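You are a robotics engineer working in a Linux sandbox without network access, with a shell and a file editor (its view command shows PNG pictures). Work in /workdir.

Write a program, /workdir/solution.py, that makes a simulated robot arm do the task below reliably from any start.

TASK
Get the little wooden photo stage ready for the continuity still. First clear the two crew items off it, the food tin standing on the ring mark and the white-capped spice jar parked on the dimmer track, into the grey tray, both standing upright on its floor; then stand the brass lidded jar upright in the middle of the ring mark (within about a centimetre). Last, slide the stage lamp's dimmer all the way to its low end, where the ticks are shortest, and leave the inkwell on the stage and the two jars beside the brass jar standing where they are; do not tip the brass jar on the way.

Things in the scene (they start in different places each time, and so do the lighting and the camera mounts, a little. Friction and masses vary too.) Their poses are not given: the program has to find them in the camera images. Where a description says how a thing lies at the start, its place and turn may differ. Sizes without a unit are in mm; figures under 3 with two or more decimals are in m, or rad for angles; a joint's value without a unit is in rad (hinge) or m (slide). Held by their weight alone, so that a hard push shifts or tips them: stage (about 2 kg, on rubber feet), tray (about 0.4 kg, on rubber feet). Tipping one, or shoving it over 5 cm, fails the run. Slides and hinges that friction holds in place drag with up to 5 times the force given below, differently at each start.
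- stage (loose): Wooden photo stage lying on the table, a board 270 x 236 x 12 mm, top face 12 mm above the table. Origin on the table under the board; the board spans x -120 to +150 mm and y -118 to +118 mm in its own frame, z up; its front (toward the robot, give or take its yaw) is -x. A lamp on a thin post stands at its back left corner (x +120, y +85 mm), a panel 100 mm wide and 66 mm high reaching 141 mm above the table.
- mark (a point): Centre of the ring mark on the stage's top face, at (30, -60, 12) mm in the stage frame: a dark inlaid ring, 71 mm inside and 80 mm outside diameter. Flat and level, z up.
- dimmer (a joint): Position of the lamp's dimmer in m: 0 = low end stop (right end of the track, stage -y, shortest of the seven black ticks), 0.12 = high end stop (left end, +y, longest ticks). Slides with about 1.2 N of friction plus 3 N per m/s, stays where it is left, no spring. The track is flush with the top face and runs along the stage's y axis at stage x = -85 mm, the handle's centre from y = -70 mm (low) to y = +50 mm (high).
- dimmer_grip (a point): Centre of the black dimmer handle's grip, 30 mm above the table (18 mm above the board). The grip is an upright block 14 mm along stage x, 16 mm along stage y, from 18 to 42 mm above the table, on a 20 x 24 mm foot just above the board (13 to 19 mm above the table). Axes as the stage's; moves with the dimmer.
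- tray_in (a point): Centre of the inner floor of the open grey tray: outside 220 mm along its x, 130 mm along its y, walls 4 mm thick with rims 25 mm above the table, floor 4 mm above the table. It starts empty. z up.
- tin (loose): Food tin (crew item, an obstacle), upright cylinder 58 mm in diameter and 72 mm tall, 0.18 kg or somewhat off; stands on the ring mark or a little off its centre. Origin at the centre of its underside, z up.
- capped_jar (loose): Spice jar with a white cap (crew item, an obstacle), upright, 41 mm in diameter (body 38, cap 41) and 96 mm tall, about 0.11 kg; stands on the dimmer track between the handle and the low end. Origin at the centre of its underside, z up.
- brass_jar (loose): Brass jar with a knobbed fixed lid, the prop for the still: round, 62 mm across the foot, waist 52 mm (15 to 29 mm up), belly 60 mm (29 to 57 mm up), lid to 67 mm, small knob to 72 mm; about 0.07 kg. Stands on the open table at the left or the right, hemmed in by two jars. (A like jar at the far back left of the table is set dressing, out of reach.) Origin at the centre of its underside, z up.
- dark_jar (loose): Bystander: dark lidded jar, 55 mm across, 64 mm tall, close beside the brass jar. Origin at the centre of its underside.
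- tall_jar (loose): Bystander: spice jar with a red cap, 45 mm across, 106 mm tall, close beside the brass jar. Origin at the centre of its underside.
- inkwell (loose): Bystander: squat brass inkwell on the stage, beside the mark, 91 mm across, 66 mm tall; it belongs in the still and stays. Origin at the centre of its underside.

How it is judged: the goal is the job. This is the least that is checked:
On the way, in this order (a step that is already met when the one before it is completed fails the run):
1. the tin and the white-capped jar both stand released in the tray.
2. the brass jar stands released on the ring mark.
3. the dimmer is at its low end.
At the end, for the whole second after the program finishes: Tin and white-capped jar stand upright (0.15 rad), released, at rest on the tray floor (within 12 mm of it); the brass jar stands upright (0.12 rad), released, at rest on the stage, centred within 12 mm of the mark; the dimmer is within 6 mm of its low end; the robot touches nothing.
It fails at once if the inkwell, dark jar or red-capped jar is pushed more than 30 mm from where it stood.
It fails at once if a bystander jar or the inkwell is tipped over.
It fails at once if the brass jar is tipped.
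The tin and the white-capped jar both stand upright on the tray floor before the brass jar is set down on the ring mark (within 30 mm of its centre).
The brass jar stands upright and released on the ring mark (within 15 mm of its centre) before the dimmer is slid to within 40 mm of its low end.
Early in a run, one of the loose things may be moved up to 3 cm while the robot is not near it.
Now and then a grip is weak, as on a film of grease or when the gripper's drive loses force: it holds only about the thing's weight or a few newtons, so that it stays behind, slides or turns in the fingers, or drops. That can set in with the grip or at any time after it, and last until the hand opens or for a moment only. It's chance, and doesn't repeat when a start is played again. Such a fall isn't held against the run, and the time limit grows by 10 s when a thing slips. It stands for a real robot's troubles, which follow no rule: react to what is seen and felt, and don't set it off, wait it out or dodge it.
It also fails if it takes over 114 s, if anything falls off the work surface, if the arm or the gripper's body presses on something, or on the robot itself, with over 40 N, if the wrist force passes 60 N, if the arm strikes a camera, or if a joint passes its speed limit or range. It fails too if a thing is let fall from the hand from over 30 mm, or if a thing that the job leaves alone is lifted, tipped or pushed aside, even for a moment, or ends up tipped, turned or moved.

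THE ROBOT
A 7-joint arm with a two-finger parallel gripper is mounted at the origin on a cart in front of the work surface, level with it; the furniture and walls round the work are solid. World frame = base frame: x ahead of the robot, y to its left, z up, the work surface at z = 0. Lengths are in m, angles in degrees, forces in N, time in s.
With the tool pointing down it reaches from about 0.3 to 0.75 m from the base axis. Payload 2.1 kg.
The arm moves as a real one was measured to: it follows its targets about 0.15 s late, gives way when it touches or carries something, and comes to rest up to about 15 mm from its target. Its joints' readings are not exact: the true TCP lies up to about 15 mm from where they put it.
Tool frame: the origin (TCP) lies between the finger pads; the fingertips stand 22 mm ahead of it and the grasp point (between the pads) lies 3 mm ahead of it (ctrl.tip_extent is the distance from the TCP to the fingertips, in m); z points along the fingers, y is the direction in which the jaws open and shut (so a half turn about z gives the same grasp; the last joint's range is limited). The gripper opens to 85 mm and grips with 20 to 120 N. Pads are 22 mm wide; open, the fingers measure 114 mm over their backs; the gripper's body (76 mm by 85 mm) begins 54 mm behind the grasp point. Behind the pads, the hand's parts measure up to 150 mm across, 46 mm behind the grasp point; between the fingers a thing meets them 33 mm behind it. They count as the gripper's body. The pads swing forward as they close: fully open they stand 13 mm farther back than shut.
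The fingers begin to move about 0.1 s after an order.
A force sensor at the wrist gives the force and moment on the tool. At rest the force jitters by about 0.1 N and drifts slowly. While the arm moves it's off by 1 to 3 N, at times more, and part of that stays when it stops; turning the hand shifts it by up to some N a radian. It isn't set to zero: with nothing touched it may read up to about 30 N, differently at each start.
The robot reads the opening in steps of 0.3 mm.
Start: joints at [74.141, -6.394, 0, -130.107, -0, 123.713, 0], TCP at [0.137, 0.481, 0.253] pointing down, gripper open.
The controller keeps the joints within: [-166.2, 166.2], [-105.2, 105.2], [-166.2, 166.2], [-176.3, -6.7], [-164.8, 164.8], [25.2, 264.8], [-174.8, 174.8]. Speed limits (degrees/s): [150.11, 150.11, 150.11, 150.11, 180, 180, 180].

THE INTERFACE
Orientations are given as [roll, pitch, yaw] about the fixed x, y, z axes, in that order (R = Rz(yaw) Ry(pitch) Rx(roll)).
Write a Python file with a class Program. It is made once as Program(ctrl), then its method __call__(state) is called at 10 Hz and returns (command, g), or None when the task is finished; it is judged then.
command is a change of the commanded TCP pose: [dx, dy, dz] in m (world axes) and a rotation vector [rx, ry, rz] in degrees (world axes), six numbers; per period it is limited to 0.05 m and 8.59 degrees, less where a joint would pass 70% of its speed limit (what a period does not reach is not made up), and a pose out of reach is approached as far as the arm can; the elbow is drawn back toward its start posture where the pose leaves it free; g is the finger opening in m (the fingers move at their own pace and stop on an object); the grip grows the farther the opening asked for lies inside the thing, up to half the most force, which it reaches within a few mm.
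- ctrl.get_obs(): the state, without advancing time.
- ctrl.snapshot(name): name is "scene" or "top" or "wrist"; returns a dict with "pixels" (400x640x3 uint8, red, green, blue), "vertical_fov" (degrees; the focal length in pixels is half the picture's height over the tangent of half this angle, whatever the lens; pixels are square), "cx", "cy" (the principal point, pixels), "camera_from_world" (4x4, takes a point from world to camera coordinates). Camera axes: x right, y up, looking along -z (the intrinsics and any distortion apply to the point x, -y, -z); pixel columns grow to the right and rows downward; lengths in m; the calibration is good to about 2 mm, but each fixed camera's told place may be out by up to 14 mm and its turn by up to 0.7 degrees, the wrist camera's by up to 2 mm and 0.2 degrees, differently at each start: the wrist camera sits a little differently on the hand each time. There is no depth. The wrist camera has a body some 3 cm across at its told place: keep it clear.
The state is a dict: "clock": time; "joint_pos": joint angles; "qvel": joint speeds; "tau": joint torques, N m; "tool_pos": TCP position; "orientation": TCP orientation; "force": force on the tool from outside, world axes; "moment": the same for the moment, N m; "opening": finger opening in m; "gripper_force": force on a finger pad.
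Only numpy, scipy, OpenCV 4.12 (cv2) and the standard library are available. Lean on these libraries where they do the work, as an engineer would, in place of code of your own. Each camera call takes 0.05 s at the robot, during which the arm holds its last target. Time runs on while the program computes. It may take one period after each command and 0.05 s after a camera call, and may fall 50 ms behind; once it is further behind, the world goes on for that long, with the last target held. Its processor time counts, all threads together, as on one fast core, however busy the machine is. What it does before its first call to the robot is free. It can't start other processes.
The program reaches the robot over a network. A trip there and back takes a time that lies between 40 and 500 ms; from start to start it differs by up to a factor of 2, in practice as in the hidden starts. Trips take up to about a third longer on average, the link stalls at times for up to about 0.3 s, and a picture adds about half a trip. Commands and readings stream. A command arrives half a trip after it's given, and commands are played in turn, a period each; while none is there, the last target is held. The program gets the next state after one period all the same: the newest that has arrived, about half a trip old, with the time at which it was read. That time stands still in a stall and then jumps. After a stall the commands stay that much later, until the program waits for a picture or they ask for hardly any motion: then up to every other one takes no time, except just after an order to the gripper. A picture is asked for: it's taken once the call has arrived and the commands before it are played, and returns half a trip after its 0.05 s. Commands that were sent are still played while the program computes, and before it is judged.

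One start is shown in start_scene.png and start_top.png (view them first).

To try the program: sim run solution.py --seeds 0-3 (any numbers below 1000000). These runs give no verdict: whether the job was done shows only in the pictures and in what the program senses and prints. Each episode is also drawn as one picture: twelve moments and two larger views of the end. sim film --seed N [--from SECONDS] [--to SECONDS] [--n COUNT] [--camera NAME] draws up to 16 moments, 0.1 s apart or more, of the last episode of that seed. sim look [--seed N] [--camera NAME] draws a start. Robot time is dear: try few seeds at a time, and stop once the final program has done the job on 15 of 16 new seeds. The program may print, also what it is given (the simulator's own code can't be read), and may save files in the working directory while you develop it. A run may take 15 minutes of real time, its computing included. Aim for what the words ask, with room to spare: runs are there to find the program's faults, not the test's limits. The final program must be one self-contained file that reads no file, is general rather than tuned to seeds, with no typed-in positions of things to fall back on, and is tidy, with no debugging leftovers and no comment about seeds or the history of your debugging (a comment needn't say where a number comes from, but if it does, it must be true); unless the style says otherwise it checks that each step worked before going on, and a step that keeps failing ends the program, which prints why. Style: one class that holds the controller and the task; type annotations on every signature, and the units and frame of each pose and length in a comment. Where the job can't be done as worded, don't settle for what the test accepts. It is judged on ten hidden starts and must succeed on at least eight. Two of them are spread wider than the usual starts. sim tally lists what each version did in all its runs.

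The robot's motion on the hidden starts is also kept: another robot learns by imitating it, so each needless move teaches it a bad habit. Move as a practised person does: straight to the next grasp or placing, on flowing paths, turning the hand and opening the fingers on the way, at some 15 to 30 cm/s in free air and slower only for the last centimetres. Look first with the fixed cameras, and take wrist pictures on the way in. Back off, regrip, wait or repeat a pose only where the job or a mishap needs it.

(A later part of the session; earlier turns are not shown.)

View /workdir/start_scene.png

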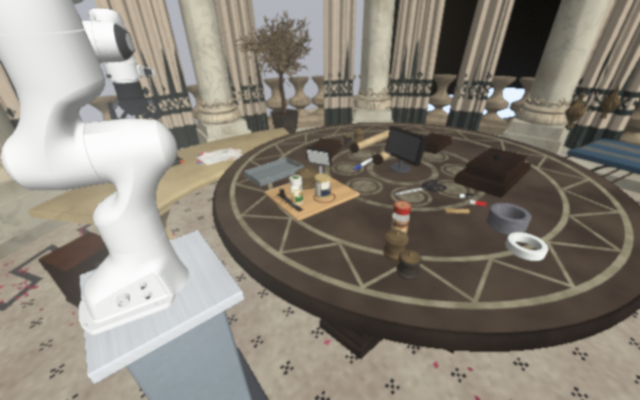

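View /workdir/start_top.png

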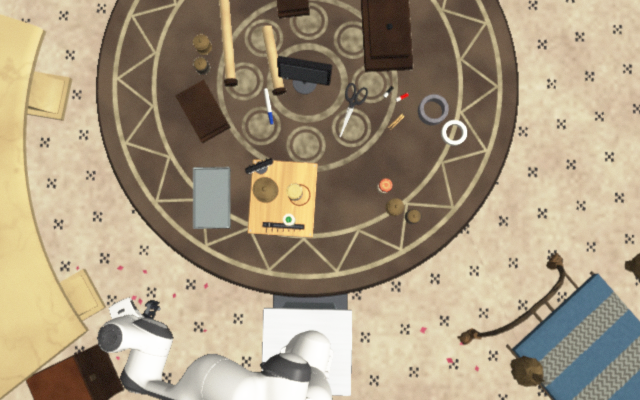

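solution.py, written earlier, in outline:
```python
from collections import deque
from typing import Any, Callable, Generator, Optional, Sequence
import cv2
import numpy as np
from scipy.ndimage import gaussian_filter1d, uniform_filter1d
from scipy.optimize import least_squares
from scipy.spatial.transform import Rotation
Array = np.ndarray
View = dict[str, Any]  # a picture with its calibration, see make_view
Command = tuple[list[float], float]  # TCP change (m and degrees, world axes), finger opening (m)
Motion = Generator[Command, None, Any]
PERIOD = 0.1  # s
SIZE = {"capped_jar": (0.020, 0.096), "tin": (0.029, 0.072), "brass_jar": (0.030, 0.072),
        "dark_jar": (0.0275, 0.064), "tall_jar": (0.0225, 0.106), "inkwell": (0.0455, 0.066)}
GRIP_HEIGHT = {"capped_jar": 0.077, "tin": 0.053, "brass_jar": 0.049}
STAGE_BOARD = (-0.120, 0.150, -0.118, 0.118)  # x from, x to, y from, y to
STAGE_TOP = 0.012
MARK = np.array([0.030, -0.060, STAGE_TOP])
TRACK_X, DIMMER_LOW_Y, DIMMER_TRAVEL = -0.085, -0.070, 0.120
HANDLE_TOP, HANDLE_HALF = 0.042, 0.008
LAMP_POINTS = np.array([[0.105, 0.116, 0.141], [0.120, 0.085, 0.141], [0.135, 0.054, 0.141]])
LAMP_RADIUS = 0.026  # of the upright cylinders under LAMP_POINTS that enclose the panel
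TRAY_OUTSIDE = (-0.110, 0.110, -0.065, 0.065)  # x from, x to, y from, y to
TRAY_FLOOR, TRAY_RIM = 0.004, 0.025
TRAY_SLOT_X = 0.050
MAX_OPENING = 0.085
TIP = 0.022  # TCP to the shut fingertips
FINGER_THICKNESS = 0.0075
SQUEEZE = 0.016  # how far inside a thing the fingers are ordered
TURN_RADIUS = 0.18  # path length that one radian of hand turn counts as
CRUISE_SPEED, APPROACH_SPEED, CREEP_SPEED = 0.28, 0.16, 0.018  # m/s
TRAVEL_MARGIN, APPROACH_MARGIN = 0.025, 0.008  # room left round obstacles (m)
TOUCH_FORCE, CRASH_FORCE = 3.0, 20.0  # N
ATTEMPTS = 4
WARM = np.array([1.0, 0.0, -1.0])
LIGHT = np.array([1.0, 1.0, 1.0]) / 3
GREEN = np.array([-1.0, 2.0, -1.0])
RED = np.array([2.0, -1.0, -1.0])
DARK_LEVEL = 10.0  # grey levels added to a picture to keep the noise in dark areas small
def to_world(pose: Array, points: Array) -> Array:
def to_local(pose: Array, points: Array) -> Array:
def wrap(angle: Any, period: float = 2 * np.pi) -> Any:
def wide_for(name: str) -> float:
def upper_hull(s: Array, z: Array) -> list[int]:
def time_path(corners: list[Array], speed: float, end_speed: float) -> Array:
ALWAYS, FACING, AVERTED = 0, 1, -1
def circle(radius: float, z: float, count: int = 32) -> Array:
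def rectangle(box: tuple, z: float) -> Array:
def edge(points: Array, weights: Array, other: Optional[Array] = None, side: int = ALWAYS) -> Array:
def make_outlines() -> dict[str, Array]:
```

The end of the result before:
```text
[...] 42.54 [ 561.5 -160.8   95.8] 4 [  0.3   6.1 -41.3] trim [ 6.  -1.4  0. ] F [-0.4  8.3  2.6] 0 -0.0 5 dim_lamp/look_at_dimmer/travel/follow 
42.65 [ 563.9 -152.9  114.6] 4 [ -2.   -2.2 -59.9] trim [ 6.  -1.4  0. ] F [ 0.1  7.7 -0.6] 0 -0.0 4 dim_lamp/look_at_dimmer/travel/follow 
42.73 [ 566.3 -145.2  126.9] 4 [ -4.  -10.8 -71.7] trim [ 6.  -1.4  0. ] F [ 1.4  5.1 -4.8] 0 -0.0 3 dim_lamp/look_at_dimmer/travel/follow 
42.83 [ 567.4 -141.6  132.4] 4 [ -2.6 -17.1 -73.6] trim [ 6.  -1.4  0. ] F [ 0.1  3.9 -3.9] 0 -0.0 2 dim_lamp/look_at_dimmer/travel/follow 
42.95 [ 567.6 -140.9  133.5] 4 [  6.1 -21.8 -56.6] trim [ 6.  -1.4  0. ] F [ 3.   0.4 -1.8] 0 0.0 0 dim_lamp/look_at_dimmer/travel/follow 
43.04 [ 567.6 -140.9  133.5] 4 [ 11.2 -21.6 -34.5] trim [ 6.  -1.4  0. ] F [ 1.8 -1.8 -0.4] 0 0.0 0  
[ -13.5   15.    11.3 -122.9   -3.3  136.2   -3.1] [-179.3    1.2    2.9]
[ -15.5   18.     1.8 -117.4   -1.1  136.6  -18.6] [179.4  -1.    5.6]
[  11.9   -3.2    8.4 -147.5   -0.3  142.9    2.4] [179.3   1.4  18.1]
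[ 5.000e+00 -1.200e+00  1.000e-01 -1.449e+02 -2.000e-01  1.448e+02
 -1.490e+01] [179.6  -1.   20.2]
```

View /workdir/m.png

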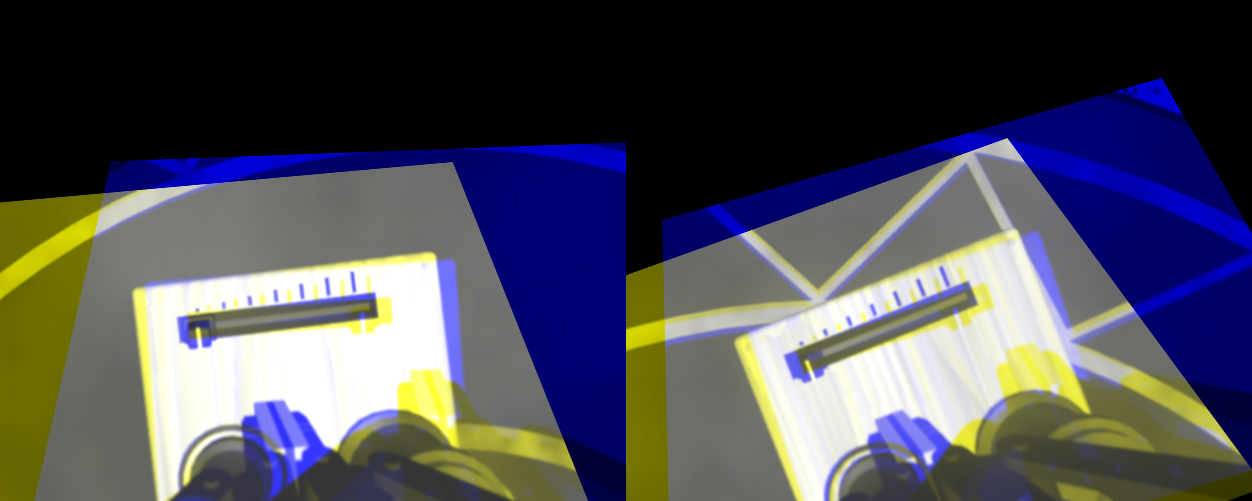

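```bash
cd /workdir; python3 show.py 4 | tail -8; python3 show.py 4 33 38 | grep push_d; python3 show.py 5 51 54| grep push_d; cat > t5.py <<'E'
import pickle,cv2,numpy as np
import solution as S
o=[]
for run,i in((3,10),(3,12),(5,11),(5,14),(4,8),(5,16),(3,11),(5,9)):
    L=pickle.load(open(f'data/run{run}.pkl','rb'));n,d,st,poses,held,at=L['shots'][i];v=S.make_view(d)
    q=[e[4] for e in L['ev'] if e[0]=='refine' and e[1]==i and e[2].startswith('brass')]
    if not q: 
        T=np.linalg.inv(L['mount']@d['camera_from_world']);q=[np.r_[S.to_world(np.r_[T[:3,3],np.arctan2(T[1,0],T[0,0])],at),0]]
    q=q[0].copy(); w=q[:2]-v['eye'][:2]; q[3]=np.arctan2(w[1],w[0]); print(run,i,np.linalg.norm(w),v['eye'][2]-q[2])
    g=S.to_world(q,S.level_grid(np.array([-.01,0,.055]),.06,.048,.0002));im=np.clip((S.sample(v,'colour',g)[...,::-1]-20)*2,0,255).astype(np.uint8).copy()
    for k in range(0,600,25): cv2.line(im,(235,k),(245 if k%50 else 255,k),(0,255,0),1)
    cv2.circle(im,(240,350),3,(0,0,255),-1); o.append(im)
cv2.imwrite('m.png',np.vstack([np.hstack(o[:4]),np.hstack(o[4:])]))
E
python3 t5.py
```

View /workdir/m.png

```text
8 24.6 brass_jar pos [573.3 389.5  -3.4] 0.0 moved [ 7.4  4.9 -7.7] score 0.77 agree 1.00
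8 24.6 dark_jar pos [495.1 408.2  -3.4] 0.0 moved [-3.7 -1.3  0. ] score 0.93 agree 0.97
8 24.6 tall_jar pos [625.2 324.4  -3.4] 0.0 moved [4.1 0.2 0. ] score 0.81 agree 1.00
9 30.0 stage pos [672.6 -12.    1.8] -7.7 moved [0.3 3.5 0.8] score 0.86 agree 0.97
10 32.1 stage pos [672.5 -11.    1.6] -7.8 moved [-0.1  1.1 -0.2] score 0.72 agree 0.85
10 32.1 brass_jar on wood pos [696.9 -70.4  13.6] 0.0 moved [ 1.5  2.5 -0. ] score 0.82 agree 0.83
11 33.9 stage pos [676.4 -10.6   3.9] -7.8 moved [3.9 0.4 2.3] score 0.92 agree 0.93
12 38.4 stage pos [672.  -19.7   1.8] -5.9 moved [-4.4 -9.1 -2.1] score 0.75 agree 0.97
33.65 [608.3  75.2 128.7] -8 [ 23.7 -17.9  -1.3] trim [4.1 0.9 0. ] F [ 2.7 -7.6 -0.8] 0 0.0 0 dim_lamp/push_dimmer/follow 0.04
34.13 [607.3  74.6 122.1] -8 [7.2 4.9 5.9] trim [4.1 0.9 0. ] F [ 2.5 -6.2 -1. ] 0 0.0 0 dim_lamp/push_dimmer/follow 
34.24 [605.5  73.3 109.3] -8 [ 9.1  6.2 18.7] trim [4.1 0.9 0. ] F [ 2.4 -6.1 -1.1] 0 0.0 0 dim_lamp/push_dimmer/follow 
34.33 [603.5  72.   95.6] -8 [11.1  7.5 32.4] trim [4.1 0.9 0. ] F [ 2.3 -6.2 -1. ] 0 0.0 0 dim_lamp/push_dimmer/follow 
34.42 [602.2  71.1  86.6] -8 [12.2  8.4 41.1] trim [4.1 0.9 0. ] F [ 2.2 -6.1 -1.2] 0 0.0 0 dim_lamp/push_dimmer/follow 
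34.51 [601.8  70.8  83.9] -8 [11.9  8.2 42.6] trim [4.1 0.9 0. ] F [ 2.6 -5.9 -0.3] 0 0.0 0 dim_lamp/push_dimmer/follow 
34.62 [601.8  70.8  82. ] -8 [ 9.   6.5 39.3] trim [4.1 0.9 0. ] F [ 3.  -6.  -0.2] 0 0.0 0 dim_lamp/push_dimmer/follow 
34.71 [601.8  70.8  76. ] -8 [ 5.3  4.5 36. ] trim [4.1 0.9 0. ] F [ 2.5 -6.3  0. ] 0 0.0 0 dim_lamp/push_dimmer/follow 
34.82 [601.7  70.3  66.2] -8 [ 1.8  3.4 30.7] trim [4.1 0.9 0. ] F [ 2.6 -7.5 -1.2] 0 0.0 0 dim_lamp/push_dimmer/follow 
34.92 [601.1  66.   57.8] -8 [ 1.3  7.  26.9] trim [4.1 0.9 0. ] F [ 2.3 -6.6 -2.5] 0 0.0 0 dim_lamp/push_dimmer/follow 
35.04 [600.   57.4  53.4] -8 [ 3.2 15.5 26.6] trim [4.1 0.9 0. ] F [ 2.  -6.  -1.7] 0 0.0 0 dim_lamp/push_dimmer/follow 
35.12 [598.3  45.1  52.9] -8 [ 5.3 27.8 26.9] trim [4.1 0.9 0. ] F [ 2.  -5.9 -1. ] 0 0.0 0 dim_lamp/push_dimmer/follow 
35.24 [596.5  32.2  52.9] -8 [ 6.8 40.4 23.4] trim [4.1 0.9 0. ] F [ 2.4 -6.1 -0.2] 0 0.0 0 dim_lamp/push_dimmer/follow 
35.33 [594.7  19.3  52.9] -8 [ 7.6 52.1 16.2] trim [4.1 0.9 0. ] F [ 2.4 -5.6 -0.7] 0 0.0 0 dim_lamp/push_dimmer/follow 
35.43 [593.    6.4  52.9] -8 [ 8.4 59.4  4.9] trim [4.1 0.9 0. ] F [ 2.6 -5.3 -1.3] 0 0.0 0 dim_lamp/push_dimmer/follow 
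35.54 [591.2  -6.4  52.9] -8 [10.9 62.4 -1.6] trim [4.1 0.9 0. ] F [ 2.  -3.   0.1] 0 -0.0 1 dim_lamp/push_dimmer/follow 
35.63 [589.4 -19.3  52.9] -8 [12.6 65.9 -2.4] trim [4.1 0.9 0. ] F [ 0.5 -2.4  0.1] 0 -0.0 2 dim_lamp/push_dimmer/follow 
35.73 [587.8 -31.2  52.9] -8 [13.8 66.2 -3.2] trim [4.1 0.9 0. ] F [ 0.6 -2.1  1.4] 0 -0.0 2 dim_lamp/push_dimmer/follow 
35.82 [586.5 -41.1  52.9] -8 [14.  62.8 -3.7] trim [4.1 0.9 0. ] F [ 1.1 -3.2  0.2] 0 -0.0 2 dim_lamp/push_dimmer/follow 
35.93 [585.5 -47.9  52.9] -8 [12.6 53.3 -3.9] trim [4.1 0.9 0. ] F [ 0.8 -2.8  0.6] 0 -0.0 2 dim_lamp/push_dimmer/follow 
36.02 [585.  -51.5  52.9] -8 [11.2 44.9 -3.8] trim [4.1 0.9 0. ] F [ 1.6 -1.9 -0.8] 0 -0.0 2 dim_lamp/push_dimmer/follow 
36.13 [584.8 -52.9  52.9] -8 [ 9.2 32.9 -3.8] trim [4.1 0.9 0. ] F [ 1.2 -2.3 -0.7] 0 -0.0 2 dim_lamp/push_dimmer/follow 
36.23 [584.8 -53.   52.9] -8 [ 7.3 21.7 -3.8] trim [4.1 0.9 0. ] F [ 0.8 -3.4  0.2] 0 -0.0 1 dim_lamp/push_dimmer/follow 
36.30 [584.6 -54.8  52.9] -8 [ 6.5 17.  -3.8] trim [4.1 0.9 0. ] F [ 0.7 -3.1  0.2] 0 -0.0 1 dim_lamp/push_dimmer 
36.41 [584.3 -56.6  52.9] -8 [ 5.5 11.3 -3.8] trim [4.1 0.9 0. ] F [ 1.4 -3.4 -0.3] 0 -0.0 2 dim_lamp/push_dimmer 
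36.54 [584.1 -58.4  52.9] -8 [ 5.8 12.1 -3.7] trim [4.1 0.9 0. ] F [ 1.3 -2.4 -0.2] 0 -0.0 2 dim_lamp/push_dimmer 
36.62 [583.8 -60.2  52.9] -8 [ 6.1 13.8 -3.7] trim [4.1 0.9 0. ] F [ 1.1 -2.2 -0.3] 0 -0.0 2 dim_lamp/push_dimmer 
36.73 [583.6 -61.9  52.9] -8 [ 6.3 15.5 -3.7] trim [4.1 0.9 0. ] F [ 1.3 -1.3 -0.2] 0 -0.0 2 dim_lamp/push_dimmer 
36.83 [583.3 -63.7  52.9] -8 [ 6.5 17.2 -3.7] trim [4.1 0.9 0. ] F [ 1.3 -0.5 -0.5] 0 -0.0 3 dim_lamp/push_dimmer 
36.92 [583.1 -65.5  52.9] -8 [ 6.7 18.8 -3.7] trim [4.1 0.9 0. ] F [ 1.4  0.1 -0.4] 0 -0.0 3 dim_lamp/push_dimmer 
37.03 [582.9 -67.3  52.9] -8 [ 7.2 19.  -3.6] trim [4.1 0.9 0. ] F [ 2.  -0.1 -0.9] 0 -0.0 3 dim_lamp/push_dimmer 
37.12 [582.9 -67.3  52.9] -8 [ 7.4 16.6 -3.6] trim [4.1 0.9 0. ] F [ 2.6 -0.3 -1.8] 0 -0.0 3 dim_lamp/push_dimmer 
51.03 [402.  151.   80.1] 19 [ 5.  -2.5 39.2] trim [ 5.4 -0.4  0. ] F [-1.4 -4.9 -0.6] 0 0.0 0 dim_lamp/push_dimmer/follow 
51.13 [402.  151.   74.1] 19 [ 2.5 -2.5 33.4] trim [ 5.4 -0.4  0. ] F [-1.  -4.1 -1.4] 0 0.0 0 dim_lamp/push_dimmer/follow 
51.23 [402.1 150.5  64.3] 19 [ 0.5 -1.7 29.4] trim [ 5.4 -0.4  0. ] F [-0.7 -4.4 -3.3] 0 0.0 0 dim_lamp/push_dimmer/follow 
51.36 [403.5 146.5  55.8] 19 [-1.   2.9 25.7] trim [ 5.4 -0.4  0. ] F [ 0.3 -5.1 -2.6] 0 0.0 0 dim_lamp/push_dimmer/follow 
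51.45 [406.4 138.3  51.5] 19 [-3.6 11.1 27.2] trim [ 5.4 -0.4  0. ] F [-0.6 -4.8 -2.4] 0 0.0 0 dim_lamp/push_dimmer/follow 
51.54 [410.4 126.5  51. ] 19 [-7.1 23.2 27.9] trim [ 5.4 -0.4  0. ] F [-0.4 -5.1 -1.6] 0 0.0 0 dim_lamp/push_dimmer/follow 
51.63 [414.7 114.2  51. ] 19 [-11.   35.8  27.5] trim [ 5.4 -0.4  0. ] F [-0.4 -4.9 -1.2] 0 0.0 0 dim_lamp/push_dimmer/follow 
51.75 [418.9 101.9  51. ] 19 [-15.1  48.1  22.6] trim [ 5.4 -0.4  0. ] F [-0.4 -3.9 -0.7] 0 0.0 0 dim_lamp/push_dimmer/follow 
51.83 [423.2  89.6  51. ] 19 [-19.2  58.6  15.3] trim [ 5.4 -0.4  0. ] F [-0.6 -4.2 -0.6] 0 0.0 0 dim_lamp/push_dimmer/follow 
51.93 [427.4  77.3  51. ] 19 [-22.1  65.4   5.8] trim [ 5.4 -0.4  0. ] F [-2.4 -2.4  2.6] 0 -0.0 2 dim_lamp/push_dimmer/follow 
52.05 [431.6  65.1  51. ] 19 [-22.6  68.6   0.9] trim [ 5.4 -0.4  0. ] F [-3.  -1.3  0. ] 0 -0.0 1 dim_lamp/push_dimmer/follow 
52.12 [435.6  53.6  51. ] 19 [-23.8  71.7   0.6] trim [ 5.4 -0.4  0. ] F [-3.4 -2.1 -0.6] 0 -0.0 1 dim_lamp/push_dimmer/follow 
52.24 [438.8  44.2  51. ] 19 [-22.2  65.4   0.7] trim [ 5.4 -0.4  0. ] F [-1.8 -1.8 -2.5] 0 -0.0 1 dim_lamp/push_dimmer/follow 
52.33 [441.1  37.7  51. ] 19 [-20.6  59.5   0.8] trim [ 5.4 -0.4  0. ] F [-1.3 -1.6 -3.6] 0 -0.0 1 dim_lamp/push_dimmer/follow 
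52.42 [442.2  34.3  51. ] 19 [-18.3  52.3   0.7] trim [ 5.4 -0.4  0. ] F [-2.3 -1.8 -2.4] 0 -0.0 1 dim_lamp/push_dimmer/follow 
52.51 [442.7  33.   51. ] 19 [-15.3  42.4   0.8] trim [ 5.4 -0.4  0. ] F [-3.2 -1.9 -2.6] 0 -0.0 1 dim_lamp/push_dimmer/follow 
52.64 [442.7  32.9  51. ] 19 [-10.3  26.7   0.8] trim [ 5.4 -0.4  0. ] F [-3.3 -3.7 -1.7] 0 -0.0 1 dim_lamp/push_dimmer/follow 
52.76 [443.3  31.2  51. ] 19 [-7.  16.1  0.7] trim [ 5.4 -0.4  0. ] F [-3.5 -2.6 -1.9] 0 -0.0 1 dim_lamp/push_dimmer 
52.82 [443.9  29.5  51. ] 19 [-6.1 13.   0.7] trim [ 5.4 -0.4  0. ] F [-3.3 -3.1 -1.8] 0 -0.0 1 dim_lamp/push_dimmer 
52.93 [444.5  27.8  51. ] 19 [-4.7 11.6  0.7] trim [ 5.4 -0.4  0. ] F [-4.9 -0.2  0.6] 0 -0.0 3 dim_lamp/push_dimmer 
53.04 [445.1  26.1  51. ] 19 [-5.1 13.2  0.7] trim [ 5.4 -0.4  0. ] F [-6.4 -0.   1.2] 0 -0.0 3 dim_lamp/push_dimmer 
53.15 [445.7  24.4  51. ] 19 [-5.7 14.8  0.7] trim [ 5.4 -0.4  0. ] F [-6.4  0.5  1.4] 0 -0.0 3 dim_lamp/push_dimmer 
53.25 [446.3  22.7  51. ] 19 [-6.2 16.2  0.7] trim [ 5.4 -0.4  0. ] F [-5.3  1.3  0.2] 0 -0.0 3 dim_lamp/push_dimmer 
53.36 [446.8  21.   51. ] 19 [-5.8 16.5  0.8] trim [ 5.4 -0.4  0. ] F [-3.9  0.7 -1.8] 0 -0.0 3 dim_lamp/push_dimmer 
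53.45 [446.8  21.   51. ] 19 [-4.6 14.8  0.8] trim [ 5.4 -0.4  0. ] F [-3.9  0.9 -1. ] 0 -0.0 3 dim_lamp/push_dimmer 
3 10 0.08288941849561393 0.26930173263052015
3 12 0.07666377743165988 0.16795414446404075
5 11 0.06659423320869796 0.26157200202652353
5 14 0.06787445221833278 0.26303178548854456
4 8 0.08490566548257764 0.27015469662742586
5 16 0.08491344057280095 0.17385880664927825
3 11 0.08234462911509582 0.16988481210804243
5 9 0.07880438955711047 0.17120969079210915
```

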